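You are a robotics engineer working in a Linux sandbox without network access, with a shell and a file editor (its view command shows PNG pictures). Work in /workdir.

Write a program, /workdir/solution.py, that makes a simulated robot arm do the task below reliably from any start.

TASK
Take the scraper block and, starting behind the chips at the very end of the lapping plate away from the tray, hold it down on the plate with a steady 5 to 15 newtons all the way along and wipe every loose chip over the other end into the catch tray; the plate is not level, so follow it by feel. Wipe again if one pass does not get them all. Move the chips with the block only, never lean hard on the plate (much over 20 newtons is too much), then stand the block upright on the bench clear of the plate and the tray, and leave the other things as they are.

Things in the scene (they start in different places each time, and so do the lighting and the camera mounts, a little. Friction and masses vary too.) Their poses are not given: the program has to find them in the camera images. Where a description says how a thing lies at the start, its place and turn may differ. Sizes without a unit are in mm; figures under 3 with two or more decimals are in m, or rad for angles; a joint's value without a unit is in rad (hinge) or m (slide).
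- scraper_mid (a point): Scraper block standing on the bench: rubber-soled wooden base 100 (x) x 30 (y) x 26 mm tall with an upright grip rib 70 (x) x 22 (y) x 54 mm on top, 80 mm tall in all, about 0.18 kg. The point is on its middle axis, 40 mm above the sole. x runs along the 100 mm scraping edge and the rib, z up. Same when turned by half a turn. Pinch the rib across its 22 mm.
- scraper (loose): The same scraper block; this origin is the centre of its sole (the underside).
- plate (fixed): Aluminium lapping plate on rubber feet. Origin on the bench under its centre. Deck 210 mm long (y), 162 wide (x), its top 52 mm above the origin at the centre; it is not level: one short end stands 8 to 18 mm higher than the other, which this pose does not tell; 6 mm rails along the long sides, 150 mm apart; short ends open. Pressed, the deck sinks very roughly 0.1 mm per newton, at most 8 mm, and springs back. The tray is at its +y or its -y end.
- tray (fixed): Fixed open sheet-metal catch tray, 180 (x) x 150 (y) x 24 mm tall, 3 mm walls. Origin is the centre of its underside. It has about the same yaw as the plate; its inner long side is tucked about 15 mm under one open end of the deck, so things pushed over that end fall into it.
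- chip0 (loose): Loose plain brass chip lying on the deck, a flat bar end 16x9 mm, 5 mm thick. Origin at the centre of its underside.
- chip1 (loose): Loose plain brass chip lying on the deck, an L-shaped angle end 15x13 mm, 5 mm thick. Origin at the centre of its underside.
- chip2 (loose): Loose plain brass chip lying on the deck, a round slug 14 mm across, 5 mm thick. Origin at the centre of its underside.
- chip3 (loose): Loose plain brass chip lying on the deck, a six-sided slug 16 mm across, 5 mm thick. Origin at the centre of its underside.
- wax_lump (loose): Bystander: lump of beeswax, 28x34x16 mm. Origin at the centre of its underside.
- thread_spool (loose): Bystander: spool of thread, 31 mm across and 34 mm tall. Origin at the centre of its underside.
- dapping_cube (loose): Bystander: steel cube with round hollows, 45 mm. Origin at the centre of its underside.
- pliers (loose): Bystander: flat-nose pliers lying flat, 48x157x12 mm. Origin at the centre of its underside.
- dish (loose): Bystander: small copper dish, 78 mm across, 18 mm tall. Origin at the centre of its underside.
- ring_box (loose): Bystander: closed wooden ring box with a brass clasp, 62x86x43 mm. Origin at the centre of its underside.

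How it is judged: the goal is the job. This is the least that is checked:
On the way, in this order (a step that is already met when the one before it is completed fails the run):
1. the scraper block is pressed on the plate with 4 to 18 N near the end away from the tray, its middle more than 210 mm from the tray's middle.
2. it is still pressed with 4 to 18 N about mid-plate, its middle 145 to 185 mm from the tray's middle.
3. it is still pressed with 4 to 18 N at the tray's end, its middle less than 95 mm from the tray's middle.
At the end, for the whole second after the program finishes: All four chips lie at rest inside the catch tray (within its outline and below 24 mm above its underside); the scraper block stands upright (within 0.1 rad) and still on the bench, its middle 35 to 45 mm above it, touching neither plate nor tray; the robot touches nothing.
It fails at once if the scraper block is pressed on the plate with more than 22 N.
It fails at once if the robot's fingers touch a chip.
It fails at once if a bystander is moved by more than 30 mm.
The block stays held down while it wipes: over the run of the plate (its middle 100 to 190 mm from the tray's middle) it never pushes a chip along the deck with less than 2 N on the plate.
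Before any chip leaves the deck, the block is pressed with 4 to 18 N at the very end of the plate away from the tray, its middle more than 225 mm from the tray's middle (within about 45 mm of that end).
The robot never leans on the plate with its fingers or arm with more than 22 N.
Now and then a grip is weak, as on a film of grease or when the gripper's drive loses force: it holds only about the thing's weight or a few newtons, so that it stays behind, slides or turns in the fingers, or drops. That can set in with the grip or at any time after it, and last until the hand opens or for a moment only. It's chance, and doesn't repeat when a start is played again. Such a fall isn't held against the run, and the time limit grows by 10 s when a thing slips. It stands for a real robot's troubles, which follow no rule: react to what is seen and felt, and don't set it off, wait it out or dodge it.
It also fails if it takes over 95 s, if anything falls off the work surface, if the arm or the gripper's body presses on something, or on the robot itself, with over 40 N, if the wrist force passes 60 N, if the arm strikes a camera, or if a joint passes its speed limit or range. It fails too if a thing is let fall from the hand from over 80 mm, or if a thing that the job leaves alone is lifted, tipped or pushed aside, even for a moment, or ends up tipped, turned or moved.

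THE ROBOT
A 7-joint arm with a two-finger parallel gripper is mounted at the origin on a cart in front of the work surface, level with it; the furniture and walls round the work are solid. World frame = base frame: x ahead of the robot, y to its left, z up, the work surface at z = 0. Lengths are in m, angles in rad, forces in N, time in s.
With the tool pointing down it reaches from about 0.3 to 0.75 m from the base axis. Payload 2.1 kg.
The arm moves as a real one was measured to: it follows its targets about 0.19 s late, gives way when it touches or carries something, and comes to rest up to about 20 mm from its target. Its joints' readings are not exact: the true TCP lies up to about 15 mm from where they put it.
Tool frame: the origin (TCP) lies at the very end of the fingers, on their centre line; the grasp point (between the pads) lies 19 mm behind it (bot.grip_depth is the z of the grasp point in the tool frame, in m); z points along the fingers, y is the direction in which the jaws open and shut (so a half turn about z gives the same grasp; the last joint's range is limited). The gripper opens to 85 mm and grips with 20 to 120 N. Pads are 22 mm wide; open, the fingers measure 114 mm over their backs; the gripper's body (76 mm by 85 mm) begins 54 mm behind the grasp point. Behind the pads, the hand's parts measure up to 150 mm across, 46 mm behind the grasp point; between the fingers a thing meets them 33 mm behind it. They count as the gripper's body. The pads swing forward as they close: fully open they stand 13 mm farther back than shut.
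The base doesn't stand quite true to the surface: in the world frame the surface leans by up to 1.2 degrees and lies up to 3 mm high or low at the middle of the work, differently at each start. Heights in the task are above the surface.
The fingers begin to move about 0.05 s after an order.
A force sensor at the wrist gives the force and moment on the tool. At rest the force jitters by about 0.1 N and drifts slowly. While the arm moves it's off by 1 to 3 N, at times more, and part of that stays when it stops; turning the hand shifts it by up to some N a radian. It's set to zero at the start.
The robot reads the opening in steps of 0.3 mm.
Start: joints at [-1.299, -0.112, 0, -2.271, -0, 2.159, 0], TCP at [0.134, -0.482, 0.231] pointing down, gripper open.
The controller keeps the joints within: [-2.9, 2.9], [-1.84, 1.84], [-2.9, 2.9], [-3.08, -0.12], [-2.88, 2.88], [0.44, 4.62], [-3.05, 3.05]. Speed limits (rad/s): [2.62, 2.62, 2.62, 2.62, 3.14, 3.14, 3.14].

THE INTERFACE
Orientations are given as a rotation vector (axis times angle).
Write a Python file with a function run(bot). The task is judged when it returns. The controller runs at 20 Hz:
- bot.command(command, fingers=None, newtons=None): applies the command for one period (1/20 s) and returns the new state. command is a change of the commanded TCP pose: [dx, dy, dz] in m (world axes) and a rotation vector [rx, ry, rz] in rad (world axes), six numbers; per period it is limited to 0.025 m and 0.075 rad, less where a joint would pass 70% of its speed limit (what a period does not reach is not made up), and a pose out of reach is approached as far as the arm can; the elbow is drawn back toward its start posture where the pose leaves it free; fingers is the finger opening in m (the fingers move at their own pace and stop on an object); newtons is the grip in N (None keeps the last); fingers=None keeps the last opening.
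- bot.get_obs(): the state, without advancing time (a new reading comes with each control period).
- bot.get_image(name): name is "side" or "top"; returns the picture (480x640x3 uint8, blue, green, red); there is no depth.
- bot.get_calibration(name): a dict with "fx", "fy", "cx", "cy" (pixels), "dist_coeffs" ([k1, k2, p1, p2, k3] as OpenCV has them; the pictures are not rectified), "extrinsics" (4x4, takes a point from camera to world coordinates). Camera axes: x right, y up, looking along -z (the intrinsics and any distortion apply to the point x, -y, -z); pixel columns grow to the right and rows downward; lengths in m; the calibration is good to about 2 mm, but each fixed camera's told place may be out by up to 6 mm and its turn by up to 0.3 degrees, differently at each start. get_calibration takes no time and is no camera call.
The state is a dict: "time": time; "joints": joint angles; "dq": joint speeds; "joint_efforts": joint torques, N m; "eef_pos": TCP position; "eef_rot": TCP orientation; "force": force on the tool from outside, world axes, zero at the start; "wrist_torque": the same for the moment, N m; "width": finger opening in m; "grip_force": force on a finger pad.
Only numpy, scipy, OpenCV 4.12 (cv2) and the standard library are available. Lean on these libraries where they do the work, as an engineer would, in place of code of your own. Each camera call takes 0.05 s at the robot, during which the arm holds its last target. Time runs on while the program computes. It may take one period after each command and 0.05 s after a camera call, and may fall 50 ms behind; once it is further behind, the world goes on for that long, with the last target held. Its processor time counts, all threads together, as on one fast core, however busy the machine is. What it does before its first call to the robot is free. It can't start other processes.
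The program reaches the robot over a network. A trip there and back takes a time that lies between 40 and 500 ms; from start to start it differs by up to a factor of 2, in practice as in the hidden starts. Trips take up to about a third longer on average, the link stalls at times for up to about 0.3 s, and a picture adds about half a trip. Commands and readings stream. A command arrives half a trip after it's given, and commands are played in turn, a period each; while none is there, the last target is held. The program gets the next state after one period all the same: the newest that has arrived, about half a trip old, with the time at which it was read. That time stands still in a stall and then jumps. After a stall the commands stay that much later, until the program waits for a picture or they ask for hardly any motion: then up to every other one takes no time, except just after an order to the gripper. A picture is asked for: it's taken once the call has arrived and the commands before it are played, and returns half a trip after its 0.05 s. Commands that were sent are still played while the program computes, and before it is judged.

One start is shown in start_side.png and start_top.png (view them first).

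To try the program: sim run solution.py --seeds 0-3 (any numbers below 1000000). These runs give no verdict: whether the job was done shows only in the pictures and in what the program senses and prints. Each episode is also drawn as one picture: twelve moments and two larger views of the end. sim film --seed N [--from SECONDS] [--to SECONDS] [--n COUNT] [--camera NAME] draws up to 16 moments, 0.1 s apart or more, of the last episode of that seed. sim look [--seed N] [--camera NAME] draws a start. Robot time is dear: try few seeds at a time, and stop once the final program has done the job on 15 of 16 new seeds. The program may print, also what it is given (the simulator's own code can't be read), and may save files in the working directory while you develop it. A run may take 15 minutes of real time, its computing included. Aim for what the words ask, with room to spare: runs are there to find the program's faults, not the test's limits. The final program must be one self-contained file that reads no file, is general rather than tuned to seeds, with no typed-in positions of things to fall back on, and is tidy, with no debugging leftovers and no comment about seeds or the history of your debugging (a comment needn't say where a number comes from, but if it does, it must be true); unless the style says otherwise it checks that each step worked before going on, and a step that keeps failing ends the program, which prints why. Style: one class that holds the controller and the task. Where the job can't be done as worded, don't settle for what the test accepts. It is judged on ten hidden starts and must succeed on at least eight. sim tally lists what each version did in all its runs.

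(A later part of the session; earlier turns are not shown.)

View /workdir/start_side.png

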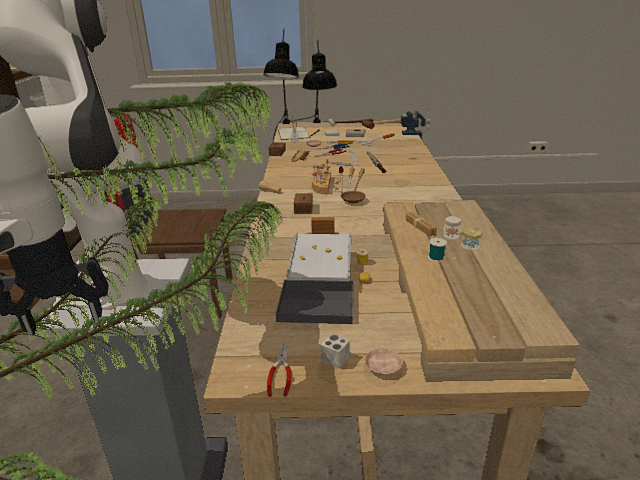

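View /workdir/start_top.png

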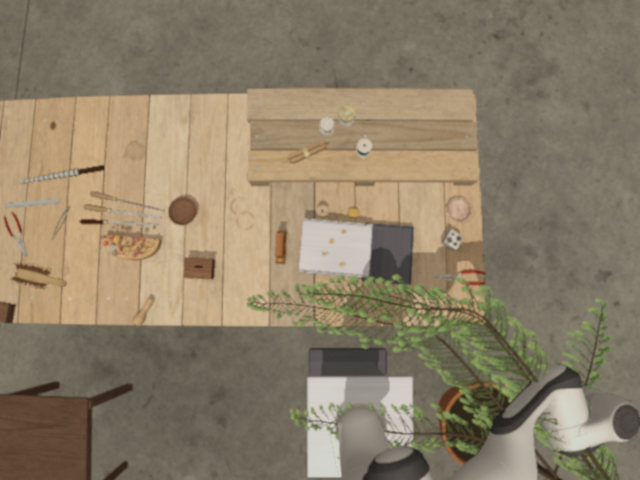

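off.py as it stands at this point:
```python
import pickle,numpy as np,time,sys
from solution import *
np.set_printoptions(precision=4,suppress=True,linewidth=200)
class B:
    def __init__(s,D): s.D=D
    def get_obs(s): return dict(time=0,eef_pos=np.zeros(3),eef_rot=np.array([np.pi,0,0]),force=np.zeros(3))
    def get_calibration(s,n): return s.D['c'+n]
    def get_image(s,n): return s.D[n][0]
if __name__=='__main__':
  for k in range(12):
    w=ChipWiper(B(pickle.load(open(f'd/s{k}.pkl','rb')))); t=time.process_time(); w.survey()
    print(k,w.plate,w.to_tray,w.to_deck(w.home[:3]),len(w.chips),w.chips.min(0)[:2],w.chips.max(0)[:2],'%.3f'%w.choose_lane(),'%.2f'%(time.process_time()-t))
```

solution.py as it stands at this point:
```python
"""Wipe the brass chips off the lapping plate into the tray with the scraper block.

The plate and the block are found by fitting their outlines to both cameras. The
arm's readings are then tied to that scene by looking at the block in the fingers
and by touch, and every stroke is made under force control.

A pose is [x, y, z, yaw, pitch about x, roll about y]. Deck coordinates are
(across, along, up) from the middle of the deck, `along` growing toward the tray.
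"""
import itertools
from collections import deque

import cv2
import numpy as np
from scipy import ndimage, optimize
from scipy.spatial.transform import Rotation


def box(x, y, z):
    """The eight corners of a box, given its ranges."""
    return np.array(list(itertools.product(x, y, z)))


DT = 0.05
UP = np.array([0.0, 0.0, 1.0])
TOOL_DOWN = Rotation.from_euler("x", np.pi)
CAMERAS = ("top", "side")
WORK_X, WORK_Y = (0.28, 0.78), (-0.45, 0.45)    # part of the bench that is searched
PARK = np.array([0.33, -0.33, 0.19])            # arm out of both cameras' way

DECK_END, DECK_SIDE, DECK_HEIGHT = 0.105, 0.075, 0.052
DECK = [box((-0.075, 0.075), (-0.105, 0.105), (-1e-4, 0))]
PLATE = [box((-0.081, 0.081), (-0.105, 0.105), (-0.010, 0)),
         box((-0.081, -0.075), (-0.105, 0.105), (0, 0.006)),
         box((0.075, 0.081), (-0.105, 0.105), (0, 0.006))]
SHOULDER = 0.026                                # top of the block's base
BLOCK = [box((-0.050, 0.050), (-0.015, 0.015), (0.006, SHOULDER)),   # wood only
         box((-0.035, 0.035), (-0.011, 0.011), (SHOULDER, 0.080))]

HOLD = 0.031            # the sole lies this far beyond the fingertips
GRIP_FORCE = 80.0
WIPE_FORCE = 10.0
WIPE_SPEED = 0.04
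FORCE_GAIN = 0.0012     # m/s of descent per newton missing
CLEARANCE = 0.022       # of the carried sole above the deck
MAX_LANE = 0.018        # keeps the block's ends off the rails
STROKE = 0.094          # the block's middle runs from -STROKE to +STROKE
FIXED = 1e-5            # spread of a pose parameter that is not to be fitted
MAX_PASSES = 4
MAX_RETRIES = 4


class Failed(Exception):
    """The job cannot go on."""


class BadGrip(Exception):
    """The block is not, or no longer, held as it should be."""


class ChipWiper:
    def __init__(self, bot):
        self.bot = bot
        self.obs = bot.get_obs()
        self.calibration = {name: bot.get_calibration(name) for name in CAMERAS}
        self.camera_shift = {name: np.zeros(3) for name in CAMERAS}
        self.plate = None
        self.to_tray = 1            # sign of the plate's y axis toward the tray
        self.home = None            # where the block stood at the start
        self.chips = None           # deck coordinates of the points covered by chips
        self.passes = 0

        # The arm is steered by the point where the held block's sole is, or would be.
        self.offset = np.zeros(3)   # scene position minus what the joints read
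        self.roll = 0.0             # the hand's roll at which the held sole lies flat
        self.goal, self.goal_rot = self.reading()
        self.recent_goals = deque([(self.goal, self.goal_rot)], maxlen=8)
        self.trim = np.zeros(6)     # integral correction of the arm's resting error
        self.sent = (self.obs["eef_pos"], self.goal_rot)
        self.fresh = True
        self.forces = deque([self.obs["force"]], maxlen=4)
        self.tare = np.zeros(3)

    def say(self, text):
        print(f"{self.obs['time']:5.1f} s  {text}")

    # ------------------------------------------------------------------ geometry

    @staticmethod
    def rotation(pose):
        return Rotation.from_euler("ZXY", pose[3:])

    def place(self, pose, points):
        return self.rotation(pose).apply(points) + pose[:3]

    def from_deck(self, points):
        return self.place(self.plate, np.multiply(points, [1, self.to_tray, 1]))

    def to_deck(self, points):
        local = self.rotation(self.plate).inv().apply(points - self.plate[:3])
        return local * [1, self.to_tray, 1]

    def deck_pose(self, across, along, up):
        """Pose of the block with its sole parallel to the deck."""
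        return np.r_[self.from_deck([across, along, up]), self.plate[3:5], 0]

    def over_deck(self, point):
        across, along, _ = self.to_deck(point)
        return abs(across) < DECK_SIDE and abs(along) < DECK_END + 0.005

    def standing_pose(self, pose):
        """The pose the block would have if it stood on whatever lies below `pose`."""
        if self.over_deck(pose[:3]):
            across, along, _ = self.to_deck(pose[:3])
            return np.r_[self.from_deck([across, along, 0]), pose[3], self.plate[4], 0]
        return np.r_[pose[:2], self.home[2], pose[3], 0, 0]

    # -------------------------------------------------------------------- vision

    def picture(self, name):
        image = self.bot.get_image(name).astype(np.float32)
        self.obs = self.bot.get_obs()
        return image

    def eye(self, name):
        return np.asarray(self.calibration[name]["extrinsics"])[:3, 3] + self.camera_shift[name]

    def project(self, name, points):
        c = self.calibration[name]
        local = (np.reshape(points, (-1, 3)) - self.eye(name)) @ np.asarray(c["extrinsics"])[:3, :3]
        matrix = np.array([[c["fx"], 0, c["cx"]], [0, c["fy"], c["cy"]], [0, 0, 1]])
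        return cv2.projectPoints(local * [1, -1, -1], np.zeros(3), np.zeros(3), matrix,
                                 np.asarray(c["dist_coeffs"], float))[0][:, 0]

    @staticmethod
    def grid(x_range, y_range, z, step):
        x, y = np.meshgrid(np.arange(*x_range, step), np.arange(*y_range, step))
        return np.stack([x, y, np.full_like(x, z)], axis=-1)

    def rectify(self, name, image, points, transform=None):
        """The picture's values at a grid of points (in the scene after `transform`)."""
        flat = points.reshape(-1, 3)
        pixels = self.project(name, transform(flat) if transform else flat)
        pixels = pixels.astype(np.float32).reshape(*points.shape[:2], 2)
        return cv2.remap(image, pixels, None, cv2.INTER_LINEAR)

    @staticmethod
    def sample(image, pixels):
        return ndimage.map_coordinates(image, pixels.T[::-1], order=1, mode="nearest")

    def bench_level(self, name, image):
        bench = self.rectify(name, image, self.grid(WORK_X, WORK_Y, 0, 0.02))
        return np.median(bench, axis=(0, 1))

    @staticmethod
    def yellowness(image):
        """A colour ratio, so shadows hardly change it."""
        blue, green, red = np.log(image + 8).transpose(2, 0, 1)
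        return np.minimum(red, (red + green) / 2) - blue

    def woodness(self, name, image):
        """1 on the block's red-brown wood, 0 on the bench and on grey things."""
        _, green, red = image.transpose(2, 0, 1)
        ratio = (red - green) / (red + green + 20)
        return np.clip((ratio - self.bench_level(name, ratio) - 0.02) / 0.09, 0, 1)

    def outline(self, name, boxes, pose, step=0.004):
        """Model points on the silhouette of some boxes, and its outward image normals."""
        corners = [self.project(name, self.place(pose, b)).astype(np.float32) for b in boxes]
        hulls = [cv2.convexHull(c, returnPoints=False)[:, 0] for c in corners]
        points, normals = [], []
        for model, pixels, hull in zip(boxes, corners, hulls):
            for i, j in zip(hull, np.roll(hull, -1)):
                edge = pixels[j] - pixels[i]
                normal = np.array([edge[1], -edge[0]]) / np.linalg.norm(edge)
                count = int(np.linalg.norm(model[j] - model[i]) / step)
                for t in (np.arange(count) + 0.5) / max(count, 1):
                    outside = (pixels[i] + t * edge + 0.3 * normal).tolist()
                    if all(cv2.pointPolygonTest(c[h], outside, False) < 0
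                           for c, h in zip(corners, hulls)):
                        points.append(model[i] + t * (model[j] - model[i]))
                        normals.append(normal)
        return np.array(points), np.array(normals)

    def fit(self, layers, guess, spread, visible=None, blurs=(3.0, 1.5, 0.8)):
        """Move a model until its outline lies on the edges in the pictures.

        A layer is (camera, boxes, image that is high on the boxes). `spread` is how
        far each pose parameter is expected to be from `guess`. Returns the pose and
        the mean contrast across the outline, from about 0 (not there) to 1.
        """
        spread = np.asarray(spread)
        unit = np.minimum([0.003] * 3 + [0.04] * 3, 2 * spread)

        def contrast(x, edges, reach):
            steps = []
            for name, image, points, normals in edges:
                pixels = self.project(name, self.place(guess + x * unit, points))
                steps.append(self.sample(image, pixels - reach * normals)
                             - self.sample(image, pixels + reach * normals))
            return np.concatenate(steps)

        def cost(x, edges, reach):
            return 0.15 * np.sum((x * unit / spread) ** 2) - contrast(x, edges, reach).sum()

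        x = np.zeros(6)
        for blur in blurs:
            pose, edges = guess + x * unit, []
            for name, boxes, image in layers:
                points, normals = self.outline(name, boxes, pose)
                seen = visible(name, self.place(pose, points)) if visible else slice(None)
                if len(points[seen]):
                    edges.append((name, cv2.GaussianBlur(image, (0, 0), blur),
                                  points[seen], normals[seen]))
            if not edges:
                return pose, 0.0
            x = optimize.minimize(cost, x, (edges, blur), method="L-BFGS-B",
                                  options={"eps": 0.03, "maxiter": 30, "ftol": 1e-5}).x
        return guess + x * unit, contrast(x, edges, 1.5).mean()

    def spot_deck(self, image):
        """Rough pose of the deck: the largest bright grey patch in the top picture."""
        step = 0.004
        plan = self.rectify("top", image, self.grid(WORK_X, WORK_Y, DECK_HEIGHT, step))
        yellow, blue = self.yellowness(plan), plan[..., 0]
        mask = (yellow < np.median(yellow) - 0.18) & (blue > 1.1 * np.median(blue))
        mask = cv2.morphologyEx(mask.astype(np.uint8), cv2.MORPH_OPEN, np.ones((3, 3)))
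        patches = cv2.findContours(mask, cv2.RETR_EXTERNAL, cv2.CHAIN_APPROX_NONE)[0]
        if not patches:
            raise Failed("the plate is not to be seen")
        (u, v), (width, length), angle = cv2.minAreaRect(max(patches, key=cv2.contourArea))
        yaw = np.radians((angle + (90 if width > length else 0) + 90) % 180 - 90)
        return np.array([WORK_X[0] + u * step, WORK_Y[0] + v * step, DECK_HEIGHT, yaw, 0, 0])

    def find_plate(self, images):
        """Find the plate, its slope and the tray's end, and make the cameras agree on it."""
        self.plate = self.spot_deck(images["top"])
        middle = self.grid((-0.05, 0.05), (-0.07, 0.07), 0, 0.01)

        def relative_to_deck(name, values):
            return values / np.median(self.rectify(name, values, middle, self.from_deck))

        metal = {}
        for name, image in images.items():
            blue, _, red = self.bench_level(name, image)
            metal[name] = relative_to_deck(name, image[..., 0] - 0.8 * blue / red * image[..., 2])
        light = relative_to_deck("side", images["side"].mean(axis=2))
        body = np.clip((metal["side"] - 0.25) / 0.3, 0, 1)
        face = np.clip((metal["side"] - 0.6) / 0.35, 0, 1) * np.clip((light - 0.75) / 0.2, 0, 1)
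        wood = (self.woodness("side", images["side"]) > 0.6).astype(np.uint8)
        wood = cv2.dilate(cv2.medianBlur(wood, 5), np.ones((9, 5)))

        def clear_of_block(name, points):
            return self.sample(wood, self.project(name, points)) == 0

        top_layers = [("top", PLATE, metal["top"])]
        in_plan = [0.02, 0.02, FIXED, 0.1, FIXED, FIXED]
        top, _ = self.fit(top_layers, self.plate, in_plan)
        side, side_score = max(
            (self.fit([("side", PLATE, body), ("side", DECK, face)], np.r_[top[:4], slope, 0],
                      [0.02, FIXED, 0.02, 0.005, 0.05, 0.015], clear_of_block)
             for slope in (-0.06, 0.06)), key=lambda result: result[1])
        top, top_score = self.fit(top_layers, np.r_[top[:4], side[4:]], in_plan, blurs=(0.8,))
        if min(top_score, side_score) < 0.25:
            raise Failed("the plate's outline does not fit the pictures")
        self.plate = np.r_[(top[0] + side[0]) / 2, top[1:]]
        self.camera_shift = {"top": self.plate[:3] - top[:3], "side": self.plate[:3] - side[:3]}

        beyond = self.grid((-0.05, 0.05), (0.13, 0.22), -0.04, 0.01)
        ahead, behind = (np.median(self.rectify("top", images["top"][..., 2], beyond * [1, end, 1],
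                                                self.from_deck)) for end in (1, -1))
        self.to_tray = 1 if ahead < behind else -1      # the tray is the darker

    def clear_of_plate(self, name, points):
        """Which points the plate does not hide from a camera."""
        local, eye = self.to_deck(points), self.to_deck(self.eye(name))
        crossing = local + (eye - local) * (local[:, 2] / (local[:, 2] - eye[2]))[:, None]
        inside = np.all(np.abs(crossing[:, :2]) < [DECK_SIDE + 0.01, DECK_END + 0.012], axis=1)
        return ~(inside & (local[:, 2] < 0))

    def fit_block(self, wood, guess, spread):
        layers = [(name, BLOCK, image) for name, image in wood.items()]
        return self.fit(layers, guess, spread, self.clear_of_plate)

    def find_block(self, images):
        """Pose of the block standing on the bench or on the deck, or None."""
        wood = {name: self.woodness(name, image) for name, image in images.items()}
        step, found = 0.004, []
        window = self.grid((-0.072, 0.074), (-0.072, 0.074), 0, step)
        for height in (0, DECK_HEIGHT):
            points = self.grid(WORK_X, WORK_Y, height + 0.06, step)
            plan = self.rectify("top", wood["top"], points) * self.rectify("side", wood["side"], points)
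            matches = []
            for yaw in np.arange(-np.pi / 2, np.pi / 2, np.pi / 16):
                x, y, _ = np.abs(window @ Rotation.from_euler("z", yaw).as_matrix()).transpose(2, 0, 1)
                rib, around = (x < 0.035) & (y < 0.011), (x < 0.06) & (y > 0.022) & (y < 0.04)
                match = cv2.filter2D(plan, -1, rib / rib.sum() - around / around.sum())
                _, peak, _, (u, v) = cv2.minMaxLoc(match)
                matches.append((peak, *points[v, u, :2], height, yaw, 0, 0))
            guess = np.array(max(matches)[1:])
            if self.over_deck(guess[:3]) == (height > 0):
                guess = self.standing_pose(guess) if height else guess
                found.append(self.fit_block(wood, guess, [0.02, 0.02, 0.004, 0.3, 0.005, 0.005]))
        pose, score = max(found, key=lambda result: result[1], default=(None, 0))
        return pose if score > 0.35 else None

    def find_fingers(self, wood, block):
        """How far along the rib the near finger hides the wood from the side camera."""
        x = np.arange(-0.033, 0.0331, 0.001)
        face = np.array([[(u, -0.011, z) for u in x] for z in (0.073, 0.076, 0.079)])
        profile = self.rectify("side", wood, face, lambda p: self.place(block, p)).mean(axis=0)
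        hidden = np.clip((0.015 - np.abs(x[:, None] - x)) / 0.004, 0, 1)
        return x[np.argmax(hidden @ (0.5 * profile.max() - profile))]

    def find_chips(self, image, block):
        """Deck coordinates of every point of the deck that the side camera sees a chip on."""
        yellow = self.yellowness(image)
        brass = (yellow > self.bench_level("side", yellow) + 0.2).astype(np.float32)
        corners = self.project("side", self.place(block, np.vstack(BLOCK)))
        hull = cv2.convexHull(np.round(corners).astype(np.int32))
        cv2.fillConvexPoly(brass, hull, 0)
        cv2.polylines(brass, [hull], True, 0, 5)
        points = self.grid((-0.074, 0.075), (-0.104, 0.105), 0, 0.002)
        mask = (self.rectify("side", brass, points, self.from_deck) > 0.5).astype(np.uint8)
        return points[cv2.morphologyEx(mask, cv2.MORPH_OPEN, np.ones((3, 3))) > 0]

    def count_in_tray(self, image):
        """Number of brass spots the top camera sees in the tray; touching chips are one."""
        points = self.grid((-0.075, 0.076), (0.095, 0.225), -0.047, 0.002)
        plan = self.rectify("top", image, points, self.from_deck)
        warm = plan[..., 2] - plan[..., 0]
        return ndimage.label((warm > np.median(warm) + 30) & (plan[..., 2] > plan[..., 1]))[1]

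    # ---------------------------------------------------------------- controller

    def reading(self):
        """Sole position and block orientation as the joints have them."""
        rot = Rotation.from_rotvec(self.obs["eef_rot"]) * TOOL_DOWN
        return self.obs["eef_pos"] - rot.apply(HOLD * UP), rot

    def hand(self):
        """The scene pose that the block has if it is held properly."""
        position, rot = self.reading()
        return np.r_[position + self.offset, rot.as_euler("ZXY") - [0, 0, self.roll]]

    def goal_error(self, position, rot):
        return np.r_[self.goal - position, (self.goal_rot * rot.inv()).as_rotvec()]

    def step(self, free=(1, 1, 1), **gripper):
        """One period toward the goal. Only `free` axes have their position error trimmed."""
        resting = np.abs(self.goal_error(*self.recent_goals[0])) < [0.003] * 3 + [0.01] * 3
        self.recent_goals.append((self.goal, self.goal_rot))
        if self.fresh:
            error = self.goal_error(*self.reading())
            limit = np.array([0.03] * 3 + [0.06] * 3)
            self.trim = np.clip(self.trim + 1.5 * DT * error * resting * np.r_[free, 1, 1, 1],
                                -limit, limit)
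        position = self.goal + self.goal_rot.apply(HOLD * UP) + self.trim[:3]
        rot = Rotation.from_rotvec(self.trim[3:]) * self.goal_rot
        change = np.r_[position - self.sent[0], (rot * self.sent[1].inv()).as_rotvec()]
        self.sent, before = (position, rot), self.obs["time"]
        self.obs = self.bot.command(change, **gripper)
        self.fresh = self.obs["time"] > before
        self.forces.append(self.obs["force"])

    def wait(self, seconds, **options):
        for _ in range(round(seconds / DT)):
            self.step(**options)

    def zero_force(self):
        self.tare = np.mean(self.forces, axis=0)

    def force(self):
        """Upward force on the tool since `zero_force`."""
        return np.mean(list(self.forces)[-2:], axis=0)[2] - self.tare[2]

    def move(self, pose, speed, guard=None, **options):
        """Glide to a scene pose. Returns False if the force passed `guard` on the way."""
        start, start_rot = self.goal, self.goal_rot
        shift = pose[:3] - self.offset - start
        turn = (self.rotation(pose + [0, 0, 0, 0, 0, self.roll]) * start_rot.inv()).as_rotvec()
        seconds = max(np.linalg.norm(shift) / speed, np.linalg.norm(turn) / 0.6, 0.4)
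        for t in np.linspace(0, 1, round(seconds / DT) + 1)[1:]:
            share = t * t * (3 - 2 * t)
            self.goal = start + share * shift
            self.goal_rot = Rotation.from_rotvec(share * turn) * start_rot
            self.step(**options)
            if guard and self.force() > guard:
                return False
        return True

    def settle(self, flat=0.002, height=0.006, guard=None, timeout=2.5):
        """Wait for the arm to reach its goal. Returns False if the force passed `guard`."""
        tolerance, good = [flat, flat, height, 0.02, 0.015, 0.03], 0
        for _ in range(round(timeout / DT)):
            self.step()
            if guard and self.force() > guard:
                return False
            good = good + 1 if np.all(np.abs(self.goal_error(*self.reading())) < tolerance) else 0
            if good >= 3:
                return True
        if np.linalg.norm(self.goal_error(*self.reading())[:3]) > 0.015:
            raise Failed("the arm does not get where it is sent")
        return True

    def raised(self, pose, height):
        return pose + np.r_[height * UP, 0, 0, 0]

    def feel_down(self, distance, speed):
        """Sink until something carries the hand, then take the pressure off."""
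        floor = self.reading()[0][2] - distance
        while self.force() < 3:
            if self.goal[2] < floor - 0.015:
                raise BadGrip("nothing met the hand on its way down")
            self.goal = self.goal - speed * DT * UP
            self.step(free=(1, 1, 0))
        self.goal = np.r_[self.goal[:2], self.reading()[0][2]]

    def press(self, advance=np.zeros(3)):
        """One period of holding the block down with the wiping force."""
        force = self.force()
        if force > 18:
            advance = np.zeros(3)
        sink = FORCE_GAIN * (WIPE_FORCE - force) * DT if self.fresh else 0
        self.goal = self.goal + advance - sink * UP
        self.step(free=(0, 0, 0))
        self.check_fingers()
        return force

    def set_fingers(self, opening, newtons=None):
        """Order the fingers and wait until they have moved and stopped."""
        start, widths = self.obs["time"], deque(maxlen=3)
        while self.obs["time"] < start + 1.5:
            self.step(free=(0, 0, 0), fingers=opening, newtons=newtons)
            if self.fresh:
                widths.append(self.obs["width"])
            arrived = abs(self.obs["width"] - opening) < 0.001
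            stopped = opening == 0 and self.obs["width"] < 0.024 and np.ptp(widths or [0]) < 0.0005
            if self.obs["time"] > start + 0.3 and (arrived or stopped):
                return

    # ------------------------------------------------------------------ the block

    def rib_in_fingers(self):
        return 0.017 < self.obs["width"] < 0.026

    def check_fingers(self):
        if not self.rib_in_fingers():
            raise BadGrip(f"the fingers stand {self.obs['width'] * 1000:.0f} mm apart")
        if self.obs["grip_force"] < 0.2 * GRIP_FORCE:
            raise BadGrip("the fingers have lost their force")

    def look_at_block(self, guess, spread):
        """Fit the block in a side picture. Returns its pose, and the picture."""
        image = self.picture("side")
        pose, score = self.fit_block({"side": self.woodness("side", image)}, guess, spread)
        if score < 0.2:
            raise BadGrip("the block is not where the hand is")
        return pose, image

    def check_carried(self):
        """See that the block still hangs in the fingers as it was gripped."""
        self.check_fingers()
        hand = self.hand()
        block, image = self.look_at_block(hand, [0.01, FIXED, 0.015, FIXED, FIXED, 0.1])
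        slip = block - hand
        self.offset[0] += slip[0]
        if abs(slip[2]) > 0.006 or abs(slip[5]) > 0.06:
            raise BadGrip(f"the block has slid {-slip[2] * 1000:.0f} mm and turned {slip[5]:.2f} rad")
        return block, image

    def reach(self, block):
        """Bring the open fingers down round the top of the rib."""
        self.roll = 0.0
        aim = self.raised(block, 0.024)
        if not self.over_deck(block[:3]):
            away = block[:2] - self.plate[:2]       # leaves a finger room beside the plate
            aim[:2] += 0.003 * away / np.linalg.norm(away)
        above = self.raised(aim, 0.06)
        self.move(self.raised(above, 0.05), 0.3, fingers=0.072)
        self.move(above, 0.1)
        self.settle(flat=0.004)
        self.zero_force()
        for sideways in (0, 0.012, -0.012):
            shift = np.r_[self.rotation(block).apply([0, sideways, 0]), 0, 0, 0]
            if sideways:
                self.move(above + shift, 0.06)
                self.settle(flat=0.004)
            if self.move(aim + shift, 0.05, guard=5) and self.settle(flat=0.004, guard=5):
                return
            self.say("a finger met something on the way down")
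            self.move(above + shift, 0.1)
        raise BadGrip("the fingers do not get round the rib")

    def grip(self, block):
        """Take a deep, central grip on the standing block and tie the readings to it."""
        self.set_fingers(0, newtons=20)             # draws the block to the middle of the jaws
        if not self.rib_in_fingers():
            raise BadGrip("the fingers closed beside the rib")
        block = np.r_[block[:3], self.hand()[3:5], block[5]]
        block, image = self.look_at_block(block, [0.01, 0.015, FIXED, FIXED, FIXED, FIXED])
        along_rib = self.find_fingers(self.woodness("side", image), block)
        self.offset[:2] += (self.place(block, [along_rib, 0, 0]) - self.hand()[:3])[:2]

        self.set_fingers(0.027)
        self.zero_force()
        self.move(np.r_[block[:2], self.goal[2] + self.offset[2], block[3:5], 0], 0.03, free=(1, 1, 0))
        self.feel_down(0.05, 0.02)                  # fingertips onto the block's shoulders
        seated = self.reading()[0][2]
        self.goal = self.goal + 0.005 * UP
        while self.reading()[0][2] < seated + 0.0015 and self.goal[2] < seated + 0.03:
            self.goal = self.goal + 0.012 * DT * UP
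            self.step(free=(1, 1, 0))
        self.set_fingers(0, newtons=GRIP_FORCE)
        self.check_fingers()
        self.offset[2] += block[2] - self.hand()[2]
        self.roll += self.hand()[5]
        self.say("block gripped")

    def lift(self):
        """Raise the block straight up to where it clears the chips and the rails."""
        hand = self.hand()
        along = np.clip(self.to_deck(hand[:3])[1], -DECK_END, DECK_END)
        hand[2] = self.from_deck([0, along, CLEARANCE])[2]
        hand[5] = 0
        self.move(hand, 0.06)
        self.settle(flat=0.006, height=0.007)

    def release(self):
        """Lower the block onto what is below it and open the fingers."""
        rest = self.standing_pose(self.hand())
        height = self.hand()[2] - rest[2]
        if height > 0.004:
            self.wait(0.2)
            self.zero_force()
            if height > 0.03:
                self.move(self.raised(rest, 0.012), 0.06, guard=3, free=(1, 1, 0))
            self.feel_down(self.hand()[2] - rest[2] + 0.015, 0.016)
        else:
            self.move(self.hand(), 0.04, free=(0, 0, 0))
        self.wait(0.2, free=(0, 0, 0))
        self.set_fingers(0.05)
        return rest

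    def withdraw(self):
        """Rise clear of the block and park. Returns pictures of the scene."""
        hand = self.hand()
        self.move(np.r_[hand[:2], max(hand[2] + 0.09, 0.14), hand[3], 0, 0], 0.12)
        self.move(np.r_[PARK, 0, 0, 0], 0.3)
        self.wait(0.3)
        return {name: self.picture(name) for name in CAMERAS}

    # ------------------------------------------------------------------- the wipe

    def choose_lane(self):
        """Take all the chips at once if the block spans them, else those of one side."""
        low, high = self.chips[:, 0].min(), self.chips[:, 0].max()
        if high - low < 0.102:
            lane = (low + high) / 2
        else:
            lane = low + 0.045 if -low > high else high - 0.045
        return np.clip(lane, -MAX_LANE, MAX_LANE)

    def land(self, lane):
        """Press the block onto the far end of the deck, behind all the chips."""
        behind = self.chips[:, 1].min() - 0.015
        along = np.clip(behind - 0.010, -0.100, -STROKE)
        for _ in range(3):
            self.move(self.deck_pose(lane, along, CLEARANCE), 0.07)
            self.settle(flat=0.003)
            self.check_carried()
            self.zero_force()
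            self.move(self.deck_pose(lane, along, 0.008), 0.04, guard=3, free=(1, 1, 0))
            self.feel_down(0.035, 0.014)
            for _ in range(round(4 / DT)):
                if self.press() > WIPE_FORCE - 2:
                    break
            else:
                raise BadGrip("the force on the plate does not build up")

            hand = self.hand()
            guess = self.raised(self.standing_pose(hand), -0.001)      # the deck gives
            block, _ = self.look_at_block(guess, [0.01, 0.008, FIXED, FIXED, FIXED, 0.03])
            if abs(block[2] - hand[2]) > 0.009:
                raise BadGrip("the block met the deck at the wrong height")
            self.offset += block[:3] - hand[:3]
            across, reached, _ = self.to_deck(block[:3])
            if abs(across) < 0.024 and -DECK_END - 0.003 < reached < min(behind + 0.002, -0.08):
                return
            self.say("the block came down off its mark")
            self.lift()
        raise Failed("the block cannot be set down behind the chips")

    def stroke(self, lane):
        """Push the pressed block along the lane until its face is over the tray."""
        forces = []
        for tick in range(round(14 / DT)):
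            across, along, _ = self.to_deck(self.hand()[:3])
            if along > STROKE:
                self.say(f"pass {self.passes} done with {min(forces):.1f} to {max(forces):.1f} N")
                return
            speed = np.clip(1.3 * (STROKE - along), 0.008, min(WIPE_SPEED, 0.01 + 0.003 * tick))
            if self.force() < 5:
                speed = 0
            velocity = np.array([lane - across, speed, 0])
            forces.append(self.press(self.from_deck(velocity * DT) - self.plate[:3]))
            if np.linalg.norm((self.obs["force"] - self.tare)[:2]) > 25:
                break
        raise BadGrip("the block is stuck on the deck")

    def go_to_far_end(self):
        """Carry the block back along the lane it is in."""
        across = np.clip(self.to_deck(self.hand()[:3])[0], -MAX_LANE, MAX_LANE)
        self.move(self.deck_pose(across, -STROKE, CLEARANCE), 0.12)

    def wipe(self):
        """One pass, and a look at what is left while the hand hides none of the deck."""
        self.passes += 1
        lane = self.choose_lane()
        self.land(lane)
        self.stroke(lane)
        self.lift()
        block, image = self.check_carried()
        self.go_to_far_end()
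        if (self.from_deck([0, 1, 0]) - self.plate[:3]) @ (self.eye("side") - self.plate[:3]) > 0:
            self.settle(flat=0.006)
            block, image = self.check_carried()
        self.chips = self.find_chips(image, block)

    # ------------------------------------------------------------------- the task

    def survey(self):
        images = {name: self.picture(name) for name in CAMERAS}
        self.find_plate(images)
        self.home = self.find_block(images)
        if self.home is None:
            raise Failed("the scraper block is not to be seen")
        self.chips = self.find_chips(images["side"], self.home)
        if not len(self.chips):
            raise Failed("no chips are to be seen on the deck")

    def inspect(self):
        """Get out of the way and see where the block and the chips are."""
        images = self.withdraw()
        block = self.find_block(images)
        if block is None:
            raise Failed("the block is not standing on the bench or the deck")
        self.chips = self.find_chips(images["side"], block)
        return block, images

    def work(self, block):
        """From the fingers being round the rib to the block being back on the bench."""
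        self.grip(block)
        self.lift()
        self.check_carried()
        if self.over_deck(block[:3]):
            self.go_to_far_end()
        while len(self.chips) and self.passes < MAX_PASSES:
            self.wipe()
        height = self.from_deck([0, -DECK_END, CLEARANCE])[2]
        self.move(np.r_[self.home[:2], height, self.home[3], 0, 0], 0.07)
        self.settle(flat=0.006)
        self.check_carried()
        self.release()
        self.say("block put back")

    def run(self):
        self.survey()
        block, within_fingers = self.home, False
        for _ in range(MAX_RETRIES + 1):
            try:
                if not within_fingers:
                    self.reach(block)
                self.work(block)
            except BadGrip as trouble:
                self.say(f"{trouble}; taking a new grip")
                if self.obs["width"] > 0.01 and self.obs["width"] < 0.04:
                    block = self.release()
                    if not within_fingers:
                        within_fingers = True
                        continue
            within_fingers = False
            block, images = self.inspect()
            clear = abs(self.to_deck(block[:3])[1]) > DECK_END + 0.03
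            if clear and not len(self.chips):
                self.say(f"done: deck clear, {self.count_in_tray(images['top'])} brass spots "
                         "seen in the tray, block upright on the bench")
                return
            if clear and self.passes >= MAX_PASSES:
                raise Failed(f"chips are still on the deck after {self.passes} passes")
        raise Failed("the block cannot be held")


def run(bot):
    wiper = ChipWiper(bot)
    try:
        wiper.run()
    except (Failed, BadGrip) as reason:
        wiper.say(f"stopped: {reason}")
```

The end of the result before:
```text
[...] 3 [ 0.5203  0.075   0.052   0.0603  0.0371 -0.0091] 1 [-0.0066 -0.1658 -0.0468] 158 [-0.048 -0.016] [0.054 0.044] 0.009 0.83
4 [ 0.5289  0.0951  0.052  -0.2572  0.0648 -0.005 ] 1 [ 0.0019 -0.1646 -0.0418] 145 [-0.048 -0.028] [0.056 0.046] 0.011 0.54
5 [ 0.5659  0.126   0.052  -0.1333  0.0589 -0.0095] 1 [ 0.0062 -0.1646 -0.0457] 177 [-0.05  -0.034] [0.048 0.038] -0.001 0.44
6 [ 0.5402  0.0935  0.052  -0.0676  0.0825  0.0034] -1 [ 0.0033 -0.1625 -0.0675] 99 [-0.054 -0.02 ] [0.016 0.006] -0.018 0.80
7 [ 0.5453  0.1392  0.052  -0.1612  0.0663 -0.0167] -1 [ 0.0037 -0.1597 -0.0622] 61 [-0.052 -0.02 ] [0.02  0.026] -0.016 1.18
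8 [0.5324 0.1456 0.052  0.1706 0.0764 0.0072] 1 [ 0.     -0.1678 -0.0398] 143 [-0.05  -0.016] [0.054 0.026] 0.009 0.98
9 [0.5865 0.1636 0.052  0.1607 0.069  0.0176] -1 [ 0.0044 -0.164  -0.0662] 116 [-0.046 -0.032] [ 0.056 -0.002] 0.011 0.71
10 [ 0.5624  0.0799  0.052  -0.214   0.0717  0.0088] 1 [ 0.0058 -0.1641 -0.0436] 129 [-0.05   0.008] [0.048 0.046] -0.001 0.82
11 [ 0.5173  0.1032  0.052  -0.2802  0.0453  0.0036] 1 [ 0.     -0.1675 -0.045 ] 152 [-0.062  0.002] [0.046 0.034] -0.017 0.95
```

```bash
cd /workdir; python3 - <<'E'
s=open('solution.py').read()
s=s.replace('''        corners = self.project("side", self.place(block, np.vstack(BLOCK)))
        hull = cv2.convexHull(np.round(corners).astype(np.int32))
''','''        corners = self.to_deck(self.place(block, np.vstack(BLOCK)))
        corners[:, 2] = corners[:, 2].clip(min=0)       # only what is above the deck can hide it
        hull = cv2.convexHull(self.project("side", self.from_deck(corners)).round().astype(np.int32))
''').replace("(-0.104, 0.105), 0, 0.002)","(-0.102, 0.103), 0, 0.002)")
open('solution.py','w').write(s)
E
OMP_NUM_THREADS=1 python3 off.py
cat > go.sh <<'E'
cat solution.py dev_tail.py > dev.py; sim run dev.py --seeds $1
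E
sh go.sh 1-3
```

```text
0 [ 0.5525  0.0728  0.052  -0.2931  0.0866 -0.0019] 1 [ 0.0054 -0.1655 -0.0399] 142 [-0.052 -0.024] [0.04  0.062] -0.006 0.95
1 [0.5345 0.0986 0.052  0.2662 0.0565 0.0063] -1 [-0.0011 -0.1647 -0.0608] 168 [-0.054 -0.08 ] [0.056 0.02 ] 0.011 0.76
2 [ 0.5311  0.0864  0.052  -0.2463  0.0841 -0.0122] -1 [ 0.0012 -0.1602 -0.0649] 166 [-0.056 -0.034] [0.05  0.024] -0.011 1.02
3 [ 0.5203  0.075   0.052   0.0603  0.0371 -0.0091] 1 [-0.0066 -0.1658 -0.0468] 158 [-0.048 -0.016] [0.054 0.044] 0.009 0.99
4 [ 0.5289  0.0951  0.052  -0.2572  0.0648 -0.005 ] 1 [ 0.0019 -0.1646 -0.0418] 145 [-0.048 -0.028] [0.056 0.046] 0.011 0.68
5 [ 0.5659  0.126   0.052  -0.1333  0.0589 -0.0095] 1 [ 0.0062 -0.1646 -0.0457] 177 [-0.05  -0.034] [0.048 0.038] -0.001 0.67
6 [ 0.5402  0.0935  0.052  -0.0676  0.0825  0.0034] -1 [ 0.0033 -0.1625 -0.0675] 138 [-0.054 -0.04 ] [0.048 0.006] -0.009 1.10
7 [ 0.5453  0.1392  0.052  -0.1612  0.0663 -0.0167] -1 [ 0.0037 -0.1597 -0.0622] 151 [-0.052 -0.05 ] [0.052 0.026] 0.007 0.99
8 [0.5324 0.1456 0.052  0.1706 0.0764 0.0072] 1 [ 0.     -0.1678 -0.0398] 143 [-0.05  -0.016] [0.054 0.026] 0.009 1.11
9 [0.5865 0.1636 0.052  0.1607 0.069  0.0176] -1 [ 0.0044 -0.164  -0.0662] 157 [-0.046 -0.068] [ 0.056 -0.002] 0.011 0.90
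10 [ 0.5624  0.0799  0.052  -0.214   0.0717  0.0088] 1 [ 0.0058 -0.1641 -0.0436] 129 [-0.05   0.008] [0.048 0.046] -0.001 0.76
11 [ 0.5173  0.1032  0.052  -0.2802  0.0453  0.0036] 1 [ 0.     -0.1675 -0.045 ] 152 [-0.062  0.002] [0.046 0.034] -0.017 0.83
seed 1: ran (39.12 s, 0.91 s of it while the program computed)
  peaks (forces smoothed over 0.04 s; joint_speed as a share of its limit): {'wrist_N': 10.87, 'joint_speed': 0.35}
  printed:
      0.3 s    fit ['top', 'side'] d=[  0.9   2.1   0.3 179.    3.5   2. ] deck=[  -0.9 -164.5  -61.3] q=0.76 off=[0. 0. 0.]
      0.3 s    chips n=157 (array([-54., -80.]), array([56., 14.]))
      7.8 s  the fingers closed beside the rib; taking a new grip
     10.6 s  the fingers closed beside the rib; taking a new grip
     15.9 s    fit ['top', 'side'] d=[  1.    3.7   0.2 196.1   3.5   2.6] deck=[  -0.4 -166.1  -61.5] q=0.75 off=[0. 0. 0.]
     15.9 s    chips n=159 (array([-54., -80.]), array([56., 18.]))
     22.2 s  the fingers closed beside the rib; taking a new grip
     25.0 s  the fingers closed beside the rib; taking a new grip
     30.1 s    fit ['top', 'side'] d=[ 0.9  1.9  0.3 12.   3.6  2.1] deck=[   0.1 -168.2  -61.5] q=0.75 off=[0. 0. 0.]
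     30.1 s    chips n=160 (array([-54., -80.]), array([56., 16.]))
     36.5 s  the fingers closed beside the rib; taking a new grip
     37.7 s  stopped: the block cannot be held
    log 385604 tray -1 [0.534 0.099 0.052 0.266 0.058 0.008]
seed 2: ran (53.73 s, 1.32 s of it while the program computed)
  peaks (forces smoothed over 0.04 s; joint_speed as a share of its limit): {'wrist_N': 13.14, 'joint_speed': 0.36}
  printed:
      0.3 s    fit ['top', 'side'] d=[  1.2   4.1   0.8 -60.7   7.2  -0.3] deck=[   1.  -160.3  -64.9] q=0.70 off=[0. 0. 0.]
      0.3 s    chips n=174 (array([-56., -34.]), array([52., 24.]))
      7.2 s    fit ['side'] d=[ 2.1  5.9 -0.  -0.  -0.  -0. ] deck=[   1.6 -166.5  -65.4] q=0.66 off=[0. 0. 0.]
      7.2 s    finger -9
     10.2 s  block gripped
     12.5 s    fit ['side'] d=[-3.5 -0.   4.  -0.  -0.  -5.3] deck=[   4.1 -175.4   14. ] q=0.54 off=[-6.8  5.9 -5.3]
     14.2 s    fit ['side'] d=[  0.5  -0.    3.2  -0.   -0.  -31.3] deck=[-11.4 -94.9  26.3] q=0.54 off=[-10.3   5.9  -5.3]
     19.2 s    fit ['side'] d=[  0.4   3.6  -0.   -0.   -0.  -12.4] deck=[-10.6 -96.3  -1.3] q=0.60 off=[-9.8  5.9 -5.3]
     25.4 s  pass 1 done with 7.7 to 11.6 N
     26.8 s    fit ['side'] d=[  3.6  -0.    1.7  -0.   -0.  -31.9] deck=[-3.1 93.4 20.7] q=0.57 off=[-9.5  9.3 -3.3]
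     28.9 s    fit ['side'] d=[ -3.4  -0.   -0.3  -0.   -0.  -10. ] deck=[ -9.7 -91.4  27. ] q=0.55 off=[-5.9  9.3 -3.3]
     28.9 s    chips n=36 (array([44.,  2.]), array([54., 14.]))
     30.0 s    fit ['side'] d=[  0.7  -0.   -0.5  -0.   -0.  -15.2] deck=[ 17.1 -93.1  21.1] q=0.59 off=[-9.3  9.3 -3.3]
     34.1 s    fit ['side'] d=[ -0.    0.   -0.   -0.   -0.  -21.9] deck=[ 20.  -93.9  -1. ] q=0.62 off=[-8.6  9.3 -3.3]
     40.1 s  pass 2 done with 8.1 to 13.4 N
     42.0 s    fit ['side'] d=[  2.8  -0.    2.5  -0.   -0.  -18.7] deck=[25.6 92.8 19.2] q=0.55 off=[-8.7  9.2 -2.7]
     44.1 s    fit ['side'] d=[ -2.7  -0.   -1.5  -0.   -0.  -29.7] deck=[  9.7 -94.3  25. ] q=0.58 off=[-5.9  9.2 -2.7]
     44.1 s    chips n=0 
     45.5 s    fit ['side'] d=[-1.  -0.   0.  -0.  -0.  11.5] deck=[   1.  -167.6   16.6] q=0.54 off=[-8.7  9.2 -2.7]
     48.4 s  block put back
     52.2 s    fit ['top', 'side'] d=[2.8 3.3 0.9 0.4 6.6 1.4] deck=[   2.8 -159.9  -64.8] q=0.70 off=[-9.6  9.2 -2.7]
     52.2 s    chips n=0 
     52.2 s  done: deck clear, 4 brass spots seen in the tray, block upright on the bench
    log 341040 tray -1 [ 0.531  0.086  0.052 -0.247  0.084 -0.013]
seed 3: ran (59.11 s, 1.74 s of it while the program computed)
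  peaks (forces smoothed over 0.04 s; joint_speed as a share of its limit): {'wrist_N': 13.69, 'joint_speed': 0.29}
  printed:
      0.2 s    fit ['top', 'side'] d=[ 0.1 -7.3 -1.6 -1.8 -6.  -0.4] deck=[  -6.5 -166.   -47.4] q=0.59 off=[0. 0. 0.]
      0.2 s    chips n=155 (array([-48., -16.]), array([54., 44.]))
      5.9 s    fit ['side'] d=[-0.1  4.2 -0.  -0.  -0.  -0. ] deck=[  -6.4 -161.8  -47.6] q=0.52 off=[0. 0. 0.]
      5.9 s    finger -2
      9.1 s  block gripped
     11.4 s    fit ['side'] d=[ -2.3  -0.   -5.5  -0.   -0.  -40.5] deck=[  -1.8 -160.3   14. ] q=0.49 off=[-3.9  9.1 -1.7]
     12.8 s    fit ['side'] d=[ -0.4  -0.   -6.9  -0.   -0.  -33.8] deck=[  6.9 -95.2  14.6] q=0.54 off=[-6.2  9.1 -1.7]
     12.8 s  the block has slid 7 mm and turned -0.03 rad; taking a new grip
     16.5 s    fit ['side'] d=[-0.9 -6.9 -0.  -0.  -0.  -0. ] deck=[   5.7 -101.5    0.3] q=0.47 off=[-6.6  9.1 -1.7]
     16.5 s    finger 10
     19.1 s  block gripped
     20.0 s    fit ['side'] d=[  0.3  -0.    0.9  -0.   -0.  -17.3] deck=[  11.5 -101.5   23.5] q=0.52 off=[-3.1  3.3 -5.9]
     21.1 s    fit ['side'] d=[ -0.2  -0.    1.   -0.   -0.  -27.3] deck=[  9.4 -94.2  24. ] q=0.51 off=[-2.8  3.3 -5.9]
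     26.2 s    fit ['side'] d=[ -0.7   3.1  -0.   -0.   -0.  -11.2] deck=[  9.4 -91.3  -1.1] q=0.50 off=[-3.   3.3 -5.9]
     32.3 s  pass 2 done with 6.3 to 13.8 N
     33.7 s    fit ['side'] d=[  0.8  -0.   -5.1  -0.   -0.  -41.2] deck=[ 9.3 99.9 13. ] q=0.56 off=[-3.8  6.3 -4.7]
     35.4 s    chips n=31 (array([-56.,  38.]), array([-44.,  46.]))
     36.2 s    fit ['side'] d=[  0.5  -0.   -4.   -0.   -0.  -45.3] deck=[-18.4 -94.3  13.8] q=0.53 off=[-2.9  6.3 -4.7]
     40.6 s    fit ['side'] d=[  1.1  -0.3  -0.   -0.   -0.  -59.8] deck=[-16.6 -94.5  -1. ] q=0.50 off=[-2.4  6.3 -4.7]
     46.8 s  pass 3 done with 4.8 to 12.7 N
     48.9 s    fit ['side'] d=[ -4.4  -0.   -4.8  -0.   -0.  -16.2] deck=[-20.9  96.2  17.1] q=0.58 off=[-1.3  5.9 -4.1]
     50.5 s    chips n=0 
     52.0 s    fit ['side'] d=[  7.3  -0.   -0.8  -0.   -0.  -74.3] deck=[  -2.9 -159.8   21.8] q=0.49 off=[-5.7  5.9 -4.1]
     52.0 s  the block has slid 1 mm and turned -0.07 rad; taking a new grip
     57.5 s    fit ['top', 'side'] d=[ 1.9 -4.6 -1.3 18.3 -5.5 -2. ] deck=[  -4.9 -167.5  -47.2] q=0.61 off=[ 1.6  5.9 -4.1]
     57.5 s    chips n=0 
     57.5 s  done: deck clear, 3 brass spots seen in the tray, block upright on the bench
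    log 330991 tray 1 [ 0.52   0.075  0.052  0.06   0.037 -0.009]
seed 1 drawn, picture: /workdir/pics/film_16_1.png
seed 2 drawn, picture: /workdir/pics/film_16_2.png
seed 3 drawn, picture: /workdir/pics/film_16_3.png
3 run
```

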